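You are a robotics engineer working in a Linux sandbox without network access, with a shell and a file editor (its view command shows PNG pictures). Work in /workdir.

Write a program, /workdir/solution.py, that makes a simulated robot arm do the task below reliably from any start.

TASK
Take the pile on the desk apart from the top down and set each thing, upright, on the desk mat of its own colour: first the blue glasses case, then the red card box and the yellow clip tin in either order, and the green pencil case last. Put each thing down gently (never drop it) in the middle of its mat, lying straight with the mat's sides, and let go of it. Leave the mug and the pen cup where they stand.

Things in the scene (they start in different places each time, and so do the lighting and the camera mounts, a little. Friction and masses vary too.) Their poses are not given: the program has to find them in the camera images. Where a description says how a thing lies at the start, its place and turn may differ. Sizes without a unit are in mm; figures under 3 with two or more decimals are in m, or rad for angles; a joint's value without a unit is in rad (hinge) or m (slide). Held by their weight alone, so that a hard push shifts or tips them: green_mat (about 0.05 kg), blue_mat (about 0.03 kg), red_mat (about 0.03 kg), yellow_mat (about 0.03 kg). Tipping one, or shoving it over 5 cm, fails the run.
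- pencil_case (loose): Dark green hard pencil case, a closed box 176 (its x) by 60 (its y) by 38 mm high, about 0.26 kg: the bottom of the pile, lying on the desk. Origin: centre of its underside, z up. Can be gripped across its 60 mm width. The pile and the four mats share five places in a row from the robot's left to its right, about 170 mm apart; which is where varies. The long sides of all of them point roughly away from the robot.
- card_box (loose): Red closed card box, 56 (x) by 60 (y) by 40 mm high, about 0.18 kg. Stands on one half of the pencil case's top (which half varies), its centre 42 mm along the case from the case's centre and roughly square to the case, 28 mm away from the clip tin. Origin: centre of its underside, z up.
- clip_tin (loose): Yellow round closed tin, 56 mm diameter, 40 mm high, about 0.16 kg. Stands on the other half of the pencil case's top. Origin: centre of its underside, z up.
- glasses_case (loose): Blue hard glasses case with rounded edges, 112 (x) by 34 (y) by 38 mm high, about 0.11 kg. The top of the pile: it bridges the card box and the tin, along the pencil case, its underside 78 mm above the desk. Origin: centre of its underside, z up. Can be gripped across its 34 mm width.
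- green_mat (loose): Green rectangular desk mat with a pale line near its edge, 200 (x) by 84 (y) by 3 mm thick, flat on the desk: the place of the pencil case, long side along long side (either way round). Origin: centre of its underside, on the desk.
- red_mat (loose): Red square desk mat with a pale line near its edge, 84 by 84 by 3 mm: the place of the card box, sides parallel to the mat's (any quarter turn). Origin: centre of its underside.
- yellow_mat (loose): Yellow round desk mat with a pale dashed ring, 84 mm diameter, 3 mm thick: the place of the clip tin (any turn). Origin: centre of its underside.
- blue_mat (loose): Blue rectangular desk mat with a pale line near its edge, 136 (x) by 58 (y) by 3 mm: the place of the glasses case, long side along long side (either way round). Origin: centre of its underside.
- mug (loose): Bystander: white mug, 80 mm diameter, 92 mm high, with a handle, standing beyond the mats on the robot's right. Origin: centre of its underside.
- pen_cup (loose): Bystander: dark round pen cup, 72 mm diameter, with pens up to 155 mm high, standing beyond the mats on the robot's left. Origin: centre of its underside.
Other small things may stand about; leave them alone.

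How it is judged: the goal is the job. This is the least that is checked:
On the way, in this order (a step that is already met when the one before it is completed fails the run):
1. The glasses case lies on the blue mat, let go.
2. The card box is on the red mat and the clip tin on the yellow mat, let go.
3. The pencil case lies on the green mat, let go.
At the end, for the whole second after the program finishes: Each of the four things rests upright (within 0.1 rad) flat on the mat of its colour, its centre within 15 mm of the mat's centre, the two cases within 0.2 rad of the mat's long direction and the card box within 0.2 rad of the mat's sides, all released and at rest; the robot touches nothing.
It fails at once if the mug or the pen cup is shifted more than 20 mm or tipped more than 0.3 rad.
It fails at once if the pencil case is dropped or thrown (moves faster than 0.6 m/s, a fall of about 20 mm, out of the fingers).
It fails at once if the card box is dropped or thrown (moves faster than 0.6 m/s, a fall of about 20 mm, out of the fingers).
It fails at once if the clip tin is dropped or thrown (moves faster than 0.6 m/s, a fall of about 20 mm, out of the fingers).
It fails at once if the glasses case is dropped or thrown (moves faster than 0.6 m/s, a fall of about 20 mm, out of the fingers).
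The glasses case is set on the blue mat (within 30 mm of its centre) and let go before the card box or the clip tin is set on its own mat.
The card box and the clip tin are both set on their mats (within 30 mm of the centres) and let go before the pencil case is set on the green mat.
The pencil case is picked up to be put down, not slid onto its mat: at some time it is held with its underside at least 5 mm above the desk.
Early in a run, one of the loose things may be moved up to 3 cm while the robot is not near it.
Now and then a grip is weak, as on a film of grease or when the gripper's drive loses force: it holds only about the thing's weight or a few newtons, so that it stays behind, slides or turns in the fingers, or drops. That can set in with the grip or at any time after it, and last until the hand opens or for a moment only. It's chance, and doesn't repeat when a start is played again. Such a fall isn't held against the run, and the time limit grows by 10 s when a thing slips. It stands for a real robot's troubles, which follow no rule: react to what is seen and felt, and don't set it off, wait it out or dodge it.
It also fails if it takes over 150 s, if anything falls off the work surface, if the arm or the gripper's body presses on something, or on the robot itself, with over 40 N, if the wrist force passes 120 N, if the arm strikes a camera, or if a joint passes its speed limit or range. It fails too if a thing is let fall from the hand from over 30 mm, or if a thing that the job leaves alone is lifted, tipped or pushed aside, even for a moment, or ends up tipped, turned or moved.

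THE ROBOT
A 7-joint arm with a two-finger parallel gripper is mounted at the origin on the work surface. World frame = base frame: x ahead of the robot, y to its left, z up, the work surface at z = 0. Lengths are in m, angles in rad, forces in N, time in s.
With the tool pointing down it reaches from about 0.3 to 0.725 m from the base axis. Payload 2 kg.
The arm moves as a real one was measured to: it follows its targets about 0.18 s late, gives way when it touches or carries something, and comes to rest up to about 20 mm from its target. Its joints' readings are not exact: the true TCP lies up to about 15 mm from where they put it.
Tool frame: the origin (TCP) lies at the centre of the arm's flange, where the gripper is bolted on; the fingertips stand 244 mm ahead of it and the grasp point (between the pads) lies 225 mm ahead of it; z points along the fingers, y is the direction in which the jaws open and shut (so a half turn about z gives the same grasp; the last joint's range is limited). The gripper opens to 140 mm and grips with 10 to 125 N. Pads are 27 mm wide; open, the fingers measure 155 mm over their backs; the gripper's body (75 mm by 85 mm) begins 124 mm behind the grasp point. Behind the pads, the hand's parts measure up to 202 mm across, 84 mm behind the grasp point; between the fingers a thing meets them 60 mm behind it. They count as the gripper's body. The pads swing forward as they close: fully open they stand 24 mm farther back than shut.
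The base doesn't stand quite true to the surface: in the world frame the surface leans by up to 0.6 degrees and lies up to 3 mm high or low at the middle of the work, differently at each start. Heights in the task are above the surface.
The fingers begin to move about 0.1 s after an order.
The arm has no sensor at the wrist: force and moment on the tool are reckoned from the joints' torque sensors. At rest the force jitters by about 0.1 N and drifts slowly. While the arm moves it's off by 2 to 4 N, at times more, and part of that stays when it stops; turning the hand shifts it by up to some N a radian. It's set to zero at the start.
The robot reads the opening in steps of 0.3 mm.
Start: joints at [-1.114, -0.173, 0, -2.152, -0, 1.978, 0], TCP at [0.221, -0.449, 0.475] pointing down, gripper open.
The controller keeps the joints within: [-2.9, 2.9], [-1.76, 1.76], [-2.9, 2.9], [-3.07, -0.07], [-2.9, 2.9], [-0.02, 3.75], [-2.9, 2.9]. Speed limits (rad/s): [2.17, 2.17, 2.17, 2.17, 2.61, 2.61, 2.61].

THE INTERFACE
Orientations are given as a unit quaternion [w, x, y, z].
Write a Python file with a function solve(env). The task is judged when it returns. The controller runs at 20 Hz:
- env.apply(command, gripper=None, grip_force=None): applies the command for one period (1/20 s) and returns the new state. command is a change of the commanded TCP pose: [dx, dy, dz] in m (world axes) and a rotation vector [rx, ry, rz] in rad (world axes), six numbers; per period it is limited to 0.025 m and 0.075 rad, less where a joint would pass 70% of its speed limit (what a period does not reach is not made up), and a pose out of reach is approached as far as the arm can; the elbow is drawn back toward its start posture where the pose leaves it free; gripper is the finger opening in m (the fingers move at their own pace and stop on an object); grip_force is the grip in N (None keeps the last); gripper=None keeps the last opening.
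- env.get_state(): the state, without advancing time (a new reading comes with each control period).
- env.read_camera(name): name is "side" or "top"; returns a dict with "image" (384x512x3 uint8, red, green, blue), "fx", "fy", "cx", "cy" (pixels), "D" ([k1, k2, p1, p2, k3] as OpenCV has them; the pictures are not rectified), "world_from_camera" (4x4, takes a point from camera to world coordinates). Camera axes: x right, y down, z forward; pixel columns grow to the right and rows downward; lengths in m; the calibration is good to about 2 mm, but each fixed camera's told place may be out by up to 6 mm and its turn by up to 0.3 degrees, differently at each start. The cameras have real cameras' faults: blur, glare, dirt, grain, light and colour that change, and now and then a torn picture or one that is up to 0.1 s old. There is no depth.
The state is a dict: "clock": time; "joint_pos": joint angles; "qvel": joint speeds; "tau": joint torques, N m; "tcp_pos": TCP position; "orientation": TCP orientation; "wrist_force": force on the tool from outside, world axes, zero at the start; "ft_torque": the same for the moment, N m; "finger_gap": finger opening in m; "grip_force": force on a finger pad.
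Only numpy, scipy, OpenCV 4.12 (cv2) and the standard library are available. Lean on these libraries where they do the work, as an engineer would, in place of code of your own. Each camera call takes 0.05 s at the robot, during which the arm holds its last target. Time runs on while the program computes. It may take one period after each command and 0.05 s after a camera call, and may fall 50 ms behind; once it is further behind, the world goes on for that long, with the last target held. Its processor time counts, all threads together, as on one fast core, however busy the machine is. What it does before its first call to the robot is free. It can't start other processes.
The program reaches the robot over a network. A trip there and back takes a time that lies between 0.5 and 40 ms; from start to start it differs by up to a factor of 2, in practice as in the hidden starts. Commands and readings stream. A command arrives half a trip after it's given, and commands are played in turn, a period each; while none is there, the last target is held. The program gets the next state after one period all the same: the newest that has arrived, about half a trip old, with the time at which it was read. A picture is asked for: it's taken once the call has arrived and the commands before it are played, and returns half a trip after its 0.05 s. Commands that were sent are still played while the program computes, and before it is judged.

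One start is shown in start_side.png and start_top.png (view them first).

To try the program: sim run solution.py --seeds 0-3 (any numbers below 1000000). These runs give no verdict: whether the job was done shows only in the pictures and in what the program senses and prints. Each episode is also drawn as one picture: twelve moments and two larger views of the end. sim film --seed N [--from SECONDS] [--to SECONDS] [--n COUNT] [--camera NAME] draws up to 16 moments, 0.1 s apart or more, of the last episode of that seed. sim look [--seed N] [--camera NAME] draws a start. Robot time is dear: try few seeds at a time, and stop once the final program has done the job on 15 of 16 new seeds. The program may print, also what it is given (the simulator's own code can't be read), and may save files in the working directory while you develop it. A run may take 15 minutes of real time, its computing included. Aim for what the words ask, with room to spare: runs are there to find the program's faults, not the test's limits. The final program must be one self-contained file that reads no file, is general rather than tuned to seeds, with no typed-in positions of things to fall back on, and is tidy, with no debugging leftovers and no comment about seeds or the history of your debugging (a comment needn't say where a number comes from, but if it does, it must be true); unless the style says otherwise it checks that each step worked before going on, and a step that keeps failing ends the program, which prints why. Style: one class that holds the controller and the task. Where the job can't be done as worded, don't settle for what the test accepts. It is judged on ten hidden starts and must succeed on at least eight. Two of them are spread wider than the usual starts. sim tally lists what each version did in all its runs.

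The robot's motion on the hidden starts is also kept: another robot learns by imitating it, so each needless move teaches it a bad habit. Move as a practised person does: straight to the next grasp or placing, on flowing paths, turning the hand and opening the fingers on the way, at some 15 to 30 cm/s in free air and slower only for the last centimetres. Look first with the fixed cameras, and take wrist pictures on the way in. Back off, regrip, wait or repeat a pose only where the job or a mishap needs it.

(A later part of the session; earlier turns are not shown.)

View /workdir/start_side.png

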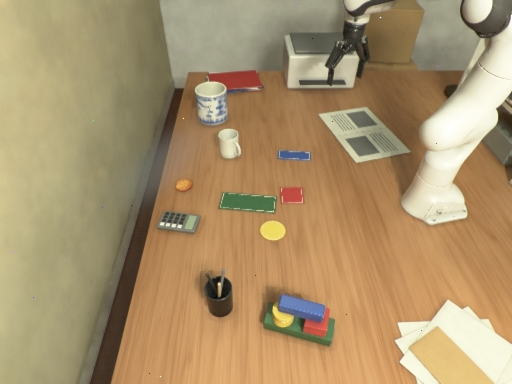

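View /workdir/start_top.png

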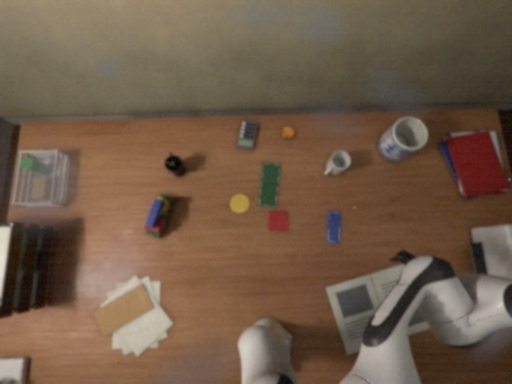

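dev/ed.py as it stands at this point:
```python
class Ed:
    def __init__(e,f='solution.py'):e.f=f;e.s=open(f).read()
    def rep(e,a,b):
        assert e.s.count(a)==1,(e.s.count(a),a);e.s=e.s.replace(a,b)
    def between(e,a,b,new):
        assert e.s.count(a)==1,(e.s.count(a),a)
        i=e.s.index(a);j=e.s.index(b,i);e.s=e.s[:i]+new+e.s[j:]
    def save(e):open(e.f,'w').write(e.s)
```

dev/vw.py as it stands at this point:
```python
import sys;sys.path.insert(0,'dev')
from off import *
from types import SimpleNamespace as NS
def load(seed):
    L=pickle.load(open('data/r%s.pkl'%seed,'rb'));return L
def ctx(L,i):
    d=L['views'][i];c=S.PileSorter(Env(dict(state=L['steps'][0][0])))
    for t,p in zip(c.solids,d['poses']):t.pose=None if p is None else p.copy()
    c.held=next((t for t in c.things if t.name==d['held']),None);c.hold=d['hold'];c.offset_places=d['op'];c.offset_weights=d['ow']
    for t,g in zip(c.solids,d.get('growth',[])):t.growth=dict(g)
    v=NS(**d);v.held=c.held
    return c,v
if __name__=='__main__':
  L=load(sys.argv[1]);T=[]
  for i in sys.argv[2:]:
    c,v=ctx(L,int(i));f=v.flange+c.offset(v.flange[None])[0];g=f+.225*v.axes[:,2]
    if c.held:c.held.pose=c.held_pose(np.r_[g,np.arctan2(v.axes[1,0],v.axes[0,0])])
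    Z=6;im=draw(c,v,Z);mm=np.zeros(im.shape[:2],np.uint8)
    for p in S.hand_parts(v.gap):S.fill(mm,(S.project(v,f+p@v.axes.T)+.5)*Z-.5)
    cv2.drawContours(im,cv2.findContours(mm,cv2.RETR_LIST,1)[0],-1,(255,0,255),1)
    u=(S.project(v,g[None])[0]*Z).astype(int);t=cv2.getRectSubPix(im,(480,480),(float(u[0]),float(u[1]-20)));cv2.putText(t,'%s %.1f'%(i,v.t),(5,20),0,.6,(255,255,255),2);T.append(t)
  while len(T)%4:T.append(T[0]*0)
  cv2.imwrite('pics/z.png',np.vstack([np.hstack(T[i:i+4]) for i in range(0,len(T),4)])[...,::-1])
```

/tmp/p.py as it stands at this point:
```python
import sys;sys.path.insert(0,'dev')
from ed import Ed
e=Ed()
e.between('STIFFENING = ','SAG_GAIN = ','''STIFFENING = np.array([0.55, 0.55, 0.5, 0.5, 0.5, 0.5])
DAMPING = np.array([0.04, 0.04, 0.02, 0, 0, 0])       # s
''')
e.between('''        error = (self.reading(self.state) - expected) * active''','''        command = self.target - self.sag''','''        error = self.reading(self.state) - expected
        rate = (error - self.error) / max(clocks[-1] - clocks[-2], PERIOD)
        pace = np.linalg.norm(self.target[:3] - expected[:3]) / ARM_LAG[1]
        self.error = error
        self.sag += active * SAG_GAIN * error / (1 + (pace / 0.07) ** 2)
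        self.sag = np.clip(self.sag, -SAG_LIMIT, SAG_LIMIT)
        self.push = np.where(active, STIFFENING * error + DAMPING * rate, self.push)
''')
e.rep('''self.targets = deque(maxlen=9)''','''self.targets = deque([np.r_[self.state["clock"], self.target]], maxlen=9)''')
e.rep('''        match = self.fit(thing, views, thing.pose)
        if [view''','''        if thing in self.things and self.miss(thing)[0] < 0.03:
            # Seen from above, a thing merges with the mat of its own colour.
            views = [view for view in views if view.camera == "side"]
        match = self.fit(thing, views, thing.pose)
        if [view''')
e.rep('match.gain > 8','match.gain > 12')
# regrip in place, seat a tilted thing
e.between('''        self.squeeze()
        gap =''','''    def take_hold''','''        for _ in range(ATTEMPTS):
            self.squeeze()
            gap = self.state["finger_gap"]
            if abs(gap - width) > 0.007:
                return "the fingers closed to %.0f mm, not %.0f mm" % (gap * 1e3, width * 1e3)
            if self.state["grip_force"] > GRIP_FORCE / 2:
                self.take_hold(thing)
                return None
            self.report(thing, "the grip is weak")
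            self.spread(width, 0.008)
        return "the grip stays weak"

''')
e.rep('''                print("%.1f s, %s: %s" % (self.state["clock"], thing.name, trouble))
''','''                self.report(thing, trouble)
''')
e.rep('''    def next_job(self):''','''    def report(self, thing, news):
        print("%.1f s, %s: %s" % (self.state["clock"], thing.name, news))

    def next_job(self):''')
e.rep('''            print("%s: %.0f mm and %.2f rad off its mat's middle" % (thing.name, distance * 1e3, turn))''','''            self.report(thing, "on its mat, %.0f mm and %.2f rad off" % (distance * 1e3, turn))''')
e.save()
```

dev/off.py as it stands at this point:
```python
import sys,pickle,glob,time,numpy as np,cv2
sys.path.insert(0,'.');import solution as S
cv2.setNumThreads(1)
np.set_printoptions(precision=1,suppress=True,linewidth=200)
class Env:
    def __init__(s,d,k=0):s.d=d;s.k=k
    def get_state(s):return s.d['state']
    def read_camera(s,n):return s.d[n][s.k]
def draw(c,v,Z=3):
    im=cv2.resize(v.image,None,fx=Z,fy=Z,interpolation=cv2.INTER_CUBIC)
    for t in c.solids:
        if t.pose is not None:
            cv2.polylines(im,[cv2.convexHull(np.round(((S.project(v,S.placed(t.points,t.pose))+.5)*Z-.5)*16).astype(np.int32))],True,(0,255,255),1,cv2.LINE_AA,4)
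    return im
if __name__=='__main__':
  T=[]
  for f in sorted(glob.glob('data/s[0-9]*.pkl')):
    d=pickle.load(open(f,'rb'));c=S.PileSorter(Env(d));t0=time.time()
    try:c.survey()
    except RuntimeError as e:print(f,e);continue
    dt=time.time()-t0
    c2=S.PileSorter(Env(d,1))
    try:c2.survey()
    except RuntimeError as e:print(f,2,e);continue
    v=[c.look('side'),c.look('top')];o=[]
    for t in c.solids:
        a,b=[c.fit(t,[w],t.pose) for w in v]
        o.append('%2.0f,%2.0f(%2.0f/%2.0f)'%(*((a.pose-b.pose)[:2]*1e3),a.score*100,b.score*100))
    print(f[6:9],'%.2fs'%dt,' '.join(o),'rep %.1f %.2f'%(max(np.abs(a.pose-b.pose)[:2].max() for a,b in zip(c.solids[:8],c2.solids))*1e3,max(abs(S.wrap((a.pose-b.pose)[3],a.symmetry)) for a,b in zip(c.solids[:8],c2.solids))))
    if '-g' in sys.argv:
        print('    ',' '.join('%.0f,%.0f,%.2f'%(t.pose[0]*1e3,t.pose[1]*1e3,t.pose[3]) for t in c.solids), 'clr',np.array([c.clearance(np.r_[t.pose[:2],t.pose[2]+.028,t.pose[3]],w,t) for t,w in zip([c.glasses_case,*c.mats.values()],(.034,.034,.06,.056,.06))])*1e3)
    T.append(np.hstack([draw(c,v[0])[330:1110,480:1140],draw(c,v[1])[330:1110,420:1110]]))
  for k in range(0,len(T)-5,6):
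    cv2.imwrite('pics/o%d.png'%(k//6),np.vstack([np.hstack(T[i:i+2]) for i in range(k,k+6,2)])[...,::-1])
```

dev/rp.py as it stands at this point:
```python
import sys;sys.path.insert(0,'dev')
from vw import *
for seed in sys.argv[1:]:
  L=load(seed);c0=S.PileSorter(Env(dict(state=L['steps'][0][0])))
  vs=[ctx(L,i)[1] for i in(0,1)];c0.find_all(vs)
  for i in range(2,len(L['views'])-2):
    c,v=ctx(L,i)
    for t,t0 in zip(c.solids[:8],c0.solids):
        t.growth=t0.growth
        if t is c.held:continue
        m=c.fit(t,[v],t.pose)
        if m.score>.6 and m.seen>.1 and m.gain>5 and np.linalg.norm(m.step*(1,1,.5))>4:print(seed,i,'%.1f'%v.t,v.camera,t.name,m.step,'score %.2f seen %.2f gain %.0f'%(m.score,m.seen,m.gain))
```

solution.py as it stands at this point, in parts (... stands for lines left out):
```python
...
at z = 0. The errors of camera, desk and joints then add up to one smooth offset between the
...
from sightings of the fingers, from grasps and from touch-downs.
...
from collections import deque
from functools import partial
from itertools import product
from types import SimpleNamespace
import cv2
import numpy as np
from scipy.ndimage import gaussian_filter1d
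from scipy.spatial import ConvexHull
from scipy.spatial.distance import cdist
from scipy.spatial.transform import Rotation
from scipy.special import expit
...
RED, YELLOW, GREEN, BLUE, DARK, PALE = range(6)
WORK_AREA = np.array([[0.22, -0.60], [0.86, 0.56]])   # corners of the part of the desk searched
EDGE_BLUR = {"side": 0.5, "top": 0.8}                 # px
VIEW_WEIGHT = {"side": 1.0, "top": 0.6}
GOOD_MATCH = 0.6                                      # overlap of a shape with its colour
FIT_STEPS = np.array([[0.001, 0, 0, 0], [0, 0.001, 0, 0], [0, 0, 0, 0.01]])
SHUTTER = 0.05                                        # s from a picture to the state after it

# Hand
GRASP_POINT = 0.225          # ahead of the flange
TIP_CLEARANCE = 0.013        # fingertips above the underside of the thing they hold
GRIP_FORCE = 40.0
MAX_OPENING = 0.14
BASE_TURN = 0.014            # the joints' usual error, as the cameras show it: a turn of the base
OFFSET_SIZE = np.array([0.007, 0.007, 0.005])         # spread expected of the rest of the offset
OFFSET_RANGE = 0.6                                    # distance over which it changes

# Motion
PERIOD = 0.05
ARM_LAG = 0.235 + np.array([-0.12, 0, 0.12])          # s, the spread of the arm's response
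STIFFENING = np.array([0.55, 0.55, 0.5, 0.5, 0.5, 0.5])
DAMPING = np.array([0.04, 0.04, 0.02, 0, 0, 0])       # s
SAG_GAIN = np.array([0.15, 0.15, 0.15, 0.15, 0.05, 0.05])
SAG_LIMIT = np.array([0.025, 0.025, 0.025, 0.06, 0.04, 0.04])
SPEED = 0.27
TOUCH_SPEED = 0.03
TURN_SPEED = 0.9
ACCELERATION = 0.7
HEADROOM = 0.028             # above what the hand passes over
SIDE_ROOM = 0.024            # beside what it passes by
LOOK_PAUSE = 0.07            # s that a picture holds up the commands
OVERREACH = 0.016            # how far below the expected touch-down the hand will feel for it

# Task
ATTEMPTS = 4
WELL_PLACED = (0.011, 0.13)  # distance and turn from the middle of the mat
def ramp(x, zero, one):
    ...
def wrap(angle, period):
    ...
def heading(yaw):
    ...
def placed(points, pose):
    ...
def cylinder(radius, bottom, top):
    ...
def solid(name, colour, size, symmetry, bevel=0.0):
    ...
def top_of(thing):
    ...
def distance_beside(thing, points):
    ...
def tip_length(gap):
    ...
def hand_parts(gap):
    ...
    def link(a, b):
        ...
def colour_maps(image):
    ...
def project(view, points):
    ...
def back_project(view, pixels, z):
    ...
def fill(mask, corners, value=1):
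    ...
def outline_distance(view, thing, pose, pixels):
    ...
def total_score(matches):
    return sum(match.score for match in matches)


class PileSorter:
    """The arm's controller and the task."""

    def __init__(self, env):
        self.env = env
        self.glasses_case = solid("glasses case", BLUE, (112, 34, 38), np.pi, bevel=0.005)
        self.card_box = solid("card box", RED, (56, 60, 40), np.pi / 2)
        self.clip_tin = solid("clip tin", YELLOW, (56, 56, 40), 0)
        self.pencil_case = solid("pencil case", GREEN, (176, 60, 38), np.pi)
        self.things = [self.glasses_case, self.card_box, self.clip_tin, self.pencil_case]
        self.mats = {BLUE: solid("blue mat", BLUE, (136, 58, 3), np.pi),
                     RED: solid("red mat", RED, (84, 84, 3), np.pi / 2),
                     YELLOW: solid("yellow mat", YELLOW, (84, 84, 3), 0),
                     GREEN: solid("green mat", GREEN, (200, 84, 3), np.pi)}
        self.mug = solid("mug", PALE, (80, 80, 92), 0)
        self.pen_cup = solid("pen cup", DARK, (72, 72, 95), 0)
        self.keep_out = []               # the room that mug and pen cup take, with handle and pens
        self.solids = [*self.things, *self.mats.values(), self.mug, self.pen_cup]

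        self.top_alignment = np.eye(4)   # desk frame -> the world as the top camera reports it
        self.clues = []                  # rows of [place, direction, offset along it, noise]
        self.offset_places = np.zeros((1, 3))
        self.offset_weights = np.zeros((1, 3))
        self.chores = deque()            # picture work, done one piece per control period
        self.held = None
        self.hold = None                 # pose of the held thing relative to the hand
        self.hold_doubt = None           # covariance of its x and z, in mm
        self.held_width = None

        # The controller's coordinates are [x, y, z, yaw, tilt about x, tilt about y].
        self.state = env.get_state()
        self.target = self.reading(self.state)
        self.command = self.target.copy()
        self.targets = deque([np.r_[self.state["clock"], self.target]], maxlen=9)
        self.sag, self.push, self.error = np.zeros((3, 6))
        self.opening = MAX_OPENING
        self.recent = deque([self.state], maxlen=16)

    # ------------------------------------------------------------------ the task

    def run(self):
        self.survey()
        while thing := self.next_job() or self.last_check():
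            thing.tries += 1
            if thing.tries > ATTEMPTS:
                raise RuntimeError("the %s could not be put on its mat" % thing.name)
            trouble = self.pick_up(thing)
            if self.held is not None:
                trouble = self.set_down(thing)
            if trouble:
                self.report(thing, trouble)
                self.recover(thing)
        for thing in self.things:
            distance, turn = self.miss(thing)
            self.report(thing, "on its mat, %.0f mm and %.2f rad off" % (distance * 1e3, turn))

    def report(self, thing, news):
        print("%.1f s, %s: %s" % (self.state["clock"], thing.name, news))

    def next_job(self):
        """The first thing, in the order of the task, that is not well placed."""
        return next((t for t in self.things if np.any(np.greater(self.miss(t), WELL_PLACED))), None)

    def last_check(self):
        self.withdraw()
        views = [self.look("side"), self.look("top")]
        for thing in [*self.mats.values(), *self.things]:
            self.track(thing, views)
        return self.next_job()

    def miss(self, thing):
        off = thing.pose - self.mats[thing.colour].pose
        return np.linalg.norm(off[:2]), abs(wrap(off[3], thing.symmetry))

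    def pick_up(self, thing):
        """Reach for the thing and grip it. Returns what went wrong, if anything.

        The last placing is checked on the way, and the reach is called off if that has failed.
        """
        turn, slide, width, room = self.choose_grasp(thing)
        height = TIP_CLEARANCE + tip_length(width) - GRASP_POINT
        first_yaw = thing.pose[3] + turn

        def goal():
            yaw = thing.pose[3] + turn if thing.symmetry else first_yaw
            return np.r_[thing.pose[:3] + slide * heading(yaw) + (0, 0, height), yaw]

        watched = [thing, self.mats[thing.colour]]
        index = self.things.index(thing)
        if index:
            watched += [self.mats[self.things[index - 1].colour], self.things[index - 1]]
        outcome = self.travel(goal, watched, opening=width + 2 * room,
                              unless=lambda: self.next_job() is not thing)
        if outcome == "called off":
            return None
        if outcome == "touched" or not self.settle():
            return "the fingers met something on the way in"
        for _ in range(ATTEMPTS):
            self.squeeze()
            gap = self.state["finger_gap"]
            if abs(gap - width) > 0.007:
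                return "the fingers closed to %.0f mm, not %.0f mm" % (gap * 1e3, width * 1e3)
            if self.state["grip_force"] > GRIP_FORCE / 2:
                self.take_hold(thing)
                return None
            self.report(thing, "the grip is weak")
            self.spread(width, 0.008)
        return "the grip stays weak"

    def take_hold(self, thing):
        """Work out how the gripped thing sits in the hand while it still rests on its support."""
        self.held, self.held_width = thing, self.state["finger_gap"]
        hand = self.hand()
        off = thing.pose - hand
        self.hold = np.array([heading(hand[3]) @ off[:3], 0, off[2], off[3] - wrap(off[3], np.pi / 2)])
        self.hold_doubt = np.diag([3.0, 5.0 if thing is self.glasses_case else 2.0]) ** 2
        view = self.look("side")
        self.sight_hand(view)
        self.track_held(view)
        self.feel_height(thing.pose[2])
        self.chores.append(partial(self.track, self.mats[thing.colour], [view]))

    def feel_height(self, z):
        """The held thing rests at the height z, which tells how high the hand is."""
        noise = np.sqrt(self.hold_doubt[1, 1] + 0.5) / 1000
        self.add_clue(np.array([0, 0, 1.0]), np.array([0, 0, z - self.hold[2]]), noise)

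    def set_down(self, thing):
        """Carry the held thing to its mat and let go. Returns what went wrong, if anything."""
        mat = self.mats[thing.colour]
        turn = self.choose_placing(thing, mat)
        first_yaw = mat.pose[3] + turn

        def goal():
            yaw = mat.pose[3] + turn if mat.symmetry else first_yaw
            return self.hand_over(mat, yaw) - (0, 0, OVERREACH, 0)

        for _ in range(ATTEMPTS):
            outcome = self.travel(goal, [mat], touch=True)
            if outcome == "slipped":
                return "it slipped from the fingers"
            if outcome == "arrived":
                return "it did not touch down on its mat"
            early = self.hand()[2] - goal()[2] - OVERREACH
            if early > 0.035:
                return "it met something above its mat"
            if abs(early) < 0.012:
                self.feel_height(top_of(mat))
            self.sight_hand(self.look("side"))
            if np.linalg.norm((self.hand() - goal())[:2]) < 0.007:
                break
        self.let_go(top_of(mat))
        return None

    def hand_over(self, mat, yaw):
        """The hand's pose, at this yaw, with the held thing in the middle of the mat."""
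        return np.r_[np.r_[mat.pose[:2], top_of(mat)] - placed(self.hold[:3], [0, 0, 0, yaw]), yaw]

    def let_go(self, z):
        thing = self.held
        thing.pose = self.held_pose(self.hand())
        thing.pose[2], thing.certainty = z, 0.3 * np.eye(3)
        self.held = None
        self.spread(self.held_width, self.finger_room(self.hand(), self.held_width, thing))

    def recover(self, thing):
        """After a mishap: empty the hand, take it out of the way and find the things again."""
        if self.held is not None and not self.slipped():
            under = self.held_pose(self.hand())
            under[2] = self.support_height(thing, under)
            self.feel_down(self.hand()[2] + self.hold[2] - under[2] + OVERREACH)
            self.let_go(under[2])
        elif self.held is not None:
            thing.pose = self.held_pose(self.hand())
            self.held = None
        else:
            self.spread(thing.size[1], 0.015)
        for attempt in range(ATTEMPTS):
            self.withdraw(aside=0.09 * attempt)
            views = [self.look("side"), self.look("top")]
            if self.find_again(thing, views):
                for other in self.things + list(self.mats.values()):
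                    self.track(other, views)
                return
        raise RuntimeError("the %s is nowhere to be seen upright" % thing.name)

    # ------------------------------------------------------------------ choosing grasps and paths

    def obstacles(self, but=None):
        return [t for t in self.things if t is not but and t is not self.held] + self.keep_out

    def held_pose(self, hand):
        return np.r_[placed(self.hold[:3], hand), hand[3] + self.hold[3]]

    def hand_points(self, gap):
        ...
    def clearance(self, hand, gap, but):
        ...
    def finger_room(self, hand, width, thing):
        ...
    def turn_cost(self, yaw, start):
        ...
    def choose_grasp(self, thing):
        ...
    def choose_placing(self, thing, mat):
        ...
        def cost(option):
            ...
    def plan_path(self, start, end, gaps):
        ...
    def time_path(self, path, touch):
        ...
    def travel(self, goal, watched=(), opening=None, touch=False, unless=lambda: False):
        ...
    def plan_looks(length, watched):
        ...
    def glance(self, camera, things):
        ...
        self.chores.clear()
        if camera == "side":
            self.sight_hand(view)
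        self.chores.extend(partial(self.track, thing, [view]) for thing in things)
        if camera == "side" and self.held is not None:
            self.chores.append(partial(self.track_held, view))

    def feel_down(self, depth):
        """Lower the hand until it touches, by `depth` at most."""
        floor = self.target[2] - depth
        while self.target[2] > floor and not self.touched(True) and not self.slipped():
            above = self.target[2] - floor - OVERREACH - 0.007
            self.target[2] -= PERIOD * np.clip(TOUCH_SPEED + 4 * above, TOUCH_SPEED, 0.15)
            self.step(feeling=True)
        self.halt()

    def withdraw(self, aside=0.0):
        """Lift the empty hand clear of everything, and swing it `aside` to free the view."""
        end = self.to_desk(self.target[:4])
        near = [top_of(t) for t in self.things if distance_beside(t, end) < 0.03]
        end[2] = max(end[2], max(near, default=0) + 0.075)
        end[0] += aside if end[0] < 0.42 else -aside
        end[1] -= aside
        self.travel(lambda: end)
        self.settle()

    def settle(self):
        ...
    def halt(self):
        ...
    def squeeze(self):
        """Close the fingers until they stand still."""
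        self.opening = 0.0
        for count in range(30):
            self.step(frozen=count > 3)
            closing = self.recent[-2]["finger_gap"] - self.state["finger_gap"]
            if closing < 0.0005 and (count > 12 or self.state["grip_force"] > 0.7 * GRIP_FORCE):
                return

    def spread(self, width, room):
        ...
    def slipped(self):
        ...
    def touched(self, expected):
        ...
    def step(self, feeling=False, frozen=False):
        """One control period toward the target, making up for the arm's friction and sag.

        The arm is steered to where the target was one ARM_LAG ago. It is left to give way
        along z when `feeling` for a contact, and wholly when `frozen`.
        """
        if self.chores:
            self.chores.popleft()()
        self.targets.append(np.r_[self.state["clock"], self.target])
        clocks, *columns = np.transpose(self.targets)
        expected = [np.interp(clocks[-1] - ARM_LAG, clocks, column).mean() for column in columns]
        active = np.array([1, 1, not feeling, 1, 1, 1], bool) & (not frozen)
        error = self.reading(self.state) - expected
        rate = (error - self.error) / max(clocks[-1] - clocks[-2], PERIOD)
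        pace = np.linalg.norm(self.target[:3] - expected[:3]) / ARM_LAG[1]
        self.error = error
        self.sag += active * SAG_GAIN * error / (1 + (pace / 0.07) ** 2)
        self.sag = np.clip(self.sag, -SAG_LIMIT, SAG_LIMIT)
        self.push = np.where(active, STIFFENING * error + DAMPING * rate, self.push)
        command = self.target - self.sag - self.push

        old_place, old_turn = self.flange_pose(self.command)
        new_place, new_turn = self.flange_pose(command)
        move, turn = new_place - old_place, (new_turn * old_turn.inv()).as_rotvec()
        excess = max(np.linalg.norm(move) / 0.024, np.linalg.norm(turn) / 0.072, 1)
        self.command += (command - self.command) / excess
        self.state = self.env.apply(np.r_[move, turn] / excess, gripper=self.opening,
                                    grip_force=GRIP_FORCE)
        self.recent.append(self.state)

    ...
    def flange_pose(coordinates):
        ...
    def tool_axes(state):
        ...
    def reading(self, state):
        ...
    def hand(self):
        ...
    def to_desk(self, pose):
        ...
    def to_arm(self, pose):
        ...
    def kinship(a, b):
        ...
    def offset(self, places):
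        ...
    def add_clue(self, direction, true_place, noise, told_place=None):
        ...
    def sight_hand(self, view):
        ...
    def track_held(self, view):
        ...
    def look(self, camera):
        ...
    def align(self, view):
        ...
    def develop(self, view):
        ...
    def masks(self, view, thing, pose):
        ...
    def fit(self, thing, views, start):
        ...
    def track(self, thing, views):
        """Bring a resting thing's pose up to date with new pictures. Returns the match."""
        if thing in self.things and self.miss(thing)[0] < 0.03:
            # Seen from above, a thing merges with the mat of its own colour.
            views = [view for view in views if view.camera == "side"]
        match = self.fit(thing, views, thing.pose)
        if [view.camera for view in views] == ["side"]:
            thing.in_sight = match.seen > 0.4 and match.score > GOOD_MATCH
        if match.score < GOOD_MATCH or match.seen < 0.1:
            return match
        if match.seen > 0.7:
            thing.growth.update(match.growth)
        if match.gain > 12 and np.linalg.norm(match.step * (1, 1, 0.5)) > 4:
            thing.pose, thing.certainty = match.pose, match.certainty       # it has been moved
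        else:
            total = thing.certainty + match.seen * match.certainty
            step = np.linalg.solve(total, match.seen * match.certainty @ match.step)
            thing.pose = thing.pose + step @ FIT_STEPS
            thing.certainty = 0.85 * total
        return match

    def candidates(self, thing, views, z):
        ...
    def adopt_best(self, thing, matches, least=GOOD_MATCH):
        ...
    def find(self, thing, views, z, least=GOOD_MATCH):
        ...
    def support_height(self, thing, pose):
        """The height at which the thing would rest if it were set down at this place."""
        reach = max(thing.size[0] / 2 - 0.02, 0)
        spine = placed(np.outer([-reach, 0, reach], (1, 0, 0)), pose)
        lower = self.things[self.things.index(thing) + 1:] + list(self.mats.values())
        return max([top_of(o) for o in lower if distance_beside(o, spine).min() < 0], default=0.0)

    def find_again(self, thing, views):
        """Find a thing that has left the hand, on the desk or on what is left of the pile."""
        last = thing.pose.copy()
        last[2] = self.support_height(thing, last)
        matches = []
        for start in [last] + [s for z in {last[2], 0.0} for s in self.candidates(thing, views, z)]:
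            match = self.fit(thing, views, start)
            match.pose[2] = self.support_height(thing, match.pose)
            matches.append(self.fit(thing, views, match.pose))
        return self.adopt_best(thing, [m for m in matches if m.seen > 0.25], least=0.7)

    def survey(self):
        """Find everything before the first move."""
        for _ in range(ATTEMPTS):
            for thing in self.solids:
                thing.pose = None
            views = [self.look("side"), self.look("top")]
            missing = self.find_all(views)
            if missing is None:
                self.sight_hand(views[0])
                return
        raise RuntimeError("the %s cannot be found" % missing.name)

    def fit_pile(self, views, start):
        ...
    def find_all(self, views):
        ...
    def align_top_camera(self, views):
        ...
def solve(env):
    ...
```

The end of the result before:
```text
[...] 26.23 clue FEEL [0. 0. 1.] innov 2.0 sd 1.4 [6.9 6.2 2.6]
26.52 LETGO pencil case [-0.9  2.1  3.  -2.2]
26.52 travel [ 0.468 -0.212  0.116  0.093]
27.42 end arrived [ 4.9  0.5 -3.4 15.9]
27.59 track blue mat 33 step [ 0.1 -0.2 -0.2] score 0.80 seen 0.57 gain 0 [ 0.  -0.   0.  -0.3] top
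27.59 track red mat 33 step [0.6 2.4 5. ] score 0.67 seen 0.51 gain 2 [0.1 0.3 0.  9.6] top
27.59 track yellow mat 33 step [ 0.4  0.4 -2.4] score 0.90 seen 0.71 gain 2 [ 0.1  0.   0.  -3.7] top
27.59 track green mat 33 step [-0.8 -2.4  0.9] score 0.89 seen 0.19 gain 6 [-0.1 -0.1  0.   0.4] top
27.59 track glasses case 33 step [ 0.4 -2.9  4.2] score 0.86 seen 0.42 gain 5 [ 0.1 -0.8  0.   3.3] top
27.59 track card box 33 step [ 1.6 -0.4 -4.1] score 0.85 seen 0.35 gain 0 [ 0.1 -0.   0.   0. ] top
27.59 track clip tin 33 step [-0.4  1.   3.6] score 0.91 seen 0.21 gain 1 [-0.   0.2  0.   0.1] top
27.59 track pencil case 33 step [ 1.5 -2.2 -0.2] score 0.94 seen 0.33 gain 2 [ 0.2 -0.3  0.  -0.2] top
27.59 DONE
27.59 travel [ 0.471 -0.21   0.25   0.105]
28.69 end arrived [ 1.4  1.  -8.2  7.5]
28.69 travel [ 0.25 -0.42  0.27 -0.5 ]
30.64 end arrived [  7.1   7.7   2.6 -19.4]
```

```bash
cd /workdir && cat > /tmp/p.py <<'EOF'
import sys;sys.path.insert(0,'dev')
from ed import Ed
e=Ed()
e.rep('''GRIP_FORCE = 40.0
''','''FIRM_GRIP, LIGHT_GRIP = 40.0, 10.0
''')
e.s=e.s.replace('grip_force=GRIP_FORCE','grip_force=self.grip').replace('GRIP_FORCE','FIRM_GRIP')
e.rep('''        self.opening = MAX_OPENING
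''','''        self.opening, self.grip = MAX_OPENING, FIRM_GRIP
''')
e.rep('''        self.opening = 0.0
''','''        self.opening, self.grip = 0.0, FIRM_GRIP
''')
e.rep('HEADROOM = 0.028 ','HEADROOM = 0.034 ')
e.rep('''if abs(gap - width) > 0.007:''','''if not width - 0.007 < gap < thing.size[1] + 0.0015:''')
e.between('''        for _ in range(ATTEMPTS):
            outcome = self.travel(goal, [mat], touch=True)''','''            self.sight_hand(self.look("side"))
            if np''','''        resting_height = top_of(mat) - self.hold[2]
        for _ in range(ATTEMPTS):
            outcome = self.travel(goal, [mat], touch=True)
            early = self.hand()[2] - resting_height
            if outcome == "touched" and abs(early) < 0.009:
                self.feel_height(top_of(mat))
            elif outcome != "slipped":
                outcome = self.press_flat()
            if outcome == "slipped":
                return "it slipped from the fingers"
            if self.hand()[2] - resting_height > 0.03:
                return "it met something above its mat"
''')
e.between('''    def recover(self, thing):''','''    # ------------------------------------------------------------------ choosing''','''    def recover(self, thing):
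        """After a mishap: empty the hand, take it out of the way and find the things again."""
        guesses = [thing.pose]
        if self.held is None:
            self.spread(thing.size[1], 0.015)
        elif self.slipped():
            guesses.append(self.held_pose(self.hand()))
            self.held, self.opening = None, self.held_width + 0.03
        else:
            self.let_go(self.held_pose(self.hand())[2])
            guesses.append(thing.pose)
        thing.pose = guesses[-1]
        for attempt in range(ATTEMPTS):
            self.withdraw(aside=0.09 if attempt else 0.0)
            views = [self.look("side"), self.look("top")]
            if self.find_again(thing, views, guesses):
                break
        else:
            raise RuntimeError("the %s is nowhere to be seen upright" % thing.name)
        for other in self.things:
            match = self.track(other, views)
            if match.score < GOOD_MATCH and match.seen > 0.5:
                self.find_again(other, views, [other.pose])

''')
e.between('''    def feel_down(self, depth):''','''    def withdraw(''','''    def press_flat(self):
        """Lower the held thing as far as it goes, gripped lightly so that it can turn flat."""
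        heights = []
        for _ in range(60):
            heights.append(self.reading(self.state)[2])
            if self.slipped() or len(heights) > 10 and heights[-6] - heights[-1] < 0.0007:
                break
            self.target[2], self.grip = heights[-1] - 0.014, LIGHT_GRIP
            self.step(feeling=True)
        self.grip = FIRM_GRIP
        self.halt()
        return "slipped" if self.slipped() else "touched"

''')
e.rep('''        lower = self.things[self.things.index(thing) + 1:] + list(self.mats.values())
        return max([top_of(o) for o in lower if distance_beside(o, spine).min() < 0], default=0.0)''','''        others = [o for o in [*self.things, *self.mats.values()] if o is not thing]
        return max([top_of(o) for o in others if distance_beside(o, spine).min() < 0], default=0.0)''')
e.between('''    def find_again(''','''    def survey(''','''    def find_again(self, thing, views, guesses):
        """Find a thing that has got away, on the desk or on top of another thing."""
        starts = [np.r_[pose[:2], self.support_height(thing, pose), pose[3]] for pose in guesses]
        for z in {0.0, starts[-1][2]}:
            starts += self.candidates(thing, views, z)
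        matches = []
        for start in starts:
            pose = self.fit(thing, views, start).pose
            pose[2] = self.support_height(thing, pose)
            matches.append(self.fit(thing, views, pose))
        return self.adopt_best(thing, [match for match in matches if match.seen > 0.2])

''')
e.rep('''        if match.gain > 12 and np.linalg.norm(match.step * (1, 1, 0.5)) > 4:
''','''        if match.gain > 12 and np.linalg.norm(match.step * (1, 1, 0.5 * bool(thing.symmetry))) > 4:
''')
e.save()
EOF
python3 /tmp/p.py
cat > dev/nudge.py <<'EOF'
import sys;sys.path.insert(0,'dev')
from off import *
rng=np.random.default_rng(0);bad=0;n=0
for f in sorted(glob.glob('data/s[0-9]*.pkl')):
    d=pickle.load(open(f,'rb'));c=S.PileSorter(Env(d));c.survey();c.env.k=1;v=c.look('side');w=c.look('top')
    for t in [c.glasses_case,*c.mats.values()]:
        p=t.pose.copy();C=t.certainty.copy();g=dict(t.growth)
        for a in rng.uniform(0,6.28)+np.arange(4)*1.57:
          for r in(.03,.012):
            t.pose=p+np.r_[r*S.heading(a),rng.normal(0,.05)];t.certainty=C;t.growth=dict(g)
            m=c.track(t,[v]);e1=np.linalg.norm((t.pose-p)[:2]);c.track(t,[v]);e2=np.linalg.norm((t.pose-p)[:2]);n+=1
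            if e1>.005:print(f[6:9],t.name,r,'%.1f'%a,'err %.0f %.0f'%(e1*1e3,e2*1e3),'score %.2f seen %.2f gain %.0f'%(m.score,m.seen,m.gain),t.in_sight);bad+=1
        t.pose=p;t.certainty=C;t.growth=g
print(bad,n)
EOF
OMP_NUM_THREADS=1 python3 dev/nudge.py
python3 - <<'EOF'
import sys;sys.path.insert(0,'/workdir/dev')
import os;os.chdir('/workdir')
from vw import *
for seed in (1,3,5,6,14,20,21):
    L=load(seed);c0=S.PileSorter(Env(dict(state=L['steps'][0][0])));c0.find_all([ctx(L,i)[1] for i in(0,1)])
    c,v=ctx(L,len(L['views'])-2)
    print(seed,[(t.name,(c.fit(t,[v],t.pose).pose-t0.pose)[[0,1,3]]*1e3) for t,t0 in zip(c.solids[4:],c0.solids[4:]) if np.linalg.norm((c.fit(t,[v],t.pose).pose-t0.pose)[:2])>.007])
EOF
```

```text
021 red mat 0.03 1.8 err 30 30 score 0.58 seen 1.00 gain 247 False
021 red mat 0.012 1.8 err 12 12 score 0.58 seen 1.00 gain 87 False
021 red mat 0.03 3.4 err 30 30 score 0.58 seen 1.00 gain 198 False
021 red mat 0.012 3.4 err 12 12 score 0.58 seen 1.00 gain 62 False
021 red mat 0.03 5.0 err 30 30 score 0.58 seen 1.00 gain 186 False
021 red mat 0.012 5.0 err 12 12 score 0.58 seen 1.00 gain 49 False
021 red mat 0.03 6.5 err 30 30 score 0.58 seen 1.00 gain 243 False
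021 red mat 0.012 6.5 err 12 12 score 0.58 seen 1.00 gain 86 False
8 960
1 [('blue mat', array([ -8.8, -19.6,  -4.1]))]
3 [('blue mat', array([-17.6,  -0.5, -32.1]))]
5 [('red mat', array([18.5, -8.2, 86.6]))]
6 [('blue mat', array([-18.1, -10.2,  -1. ]))]
14 [('green mat', array([-14.6,   2.9,  10.1]))]
20 [('red mat', array([-16.8,  -6.3,  19.9]))]
21 [('green mat', array([21.6, -1.2,  1.5]))]
```

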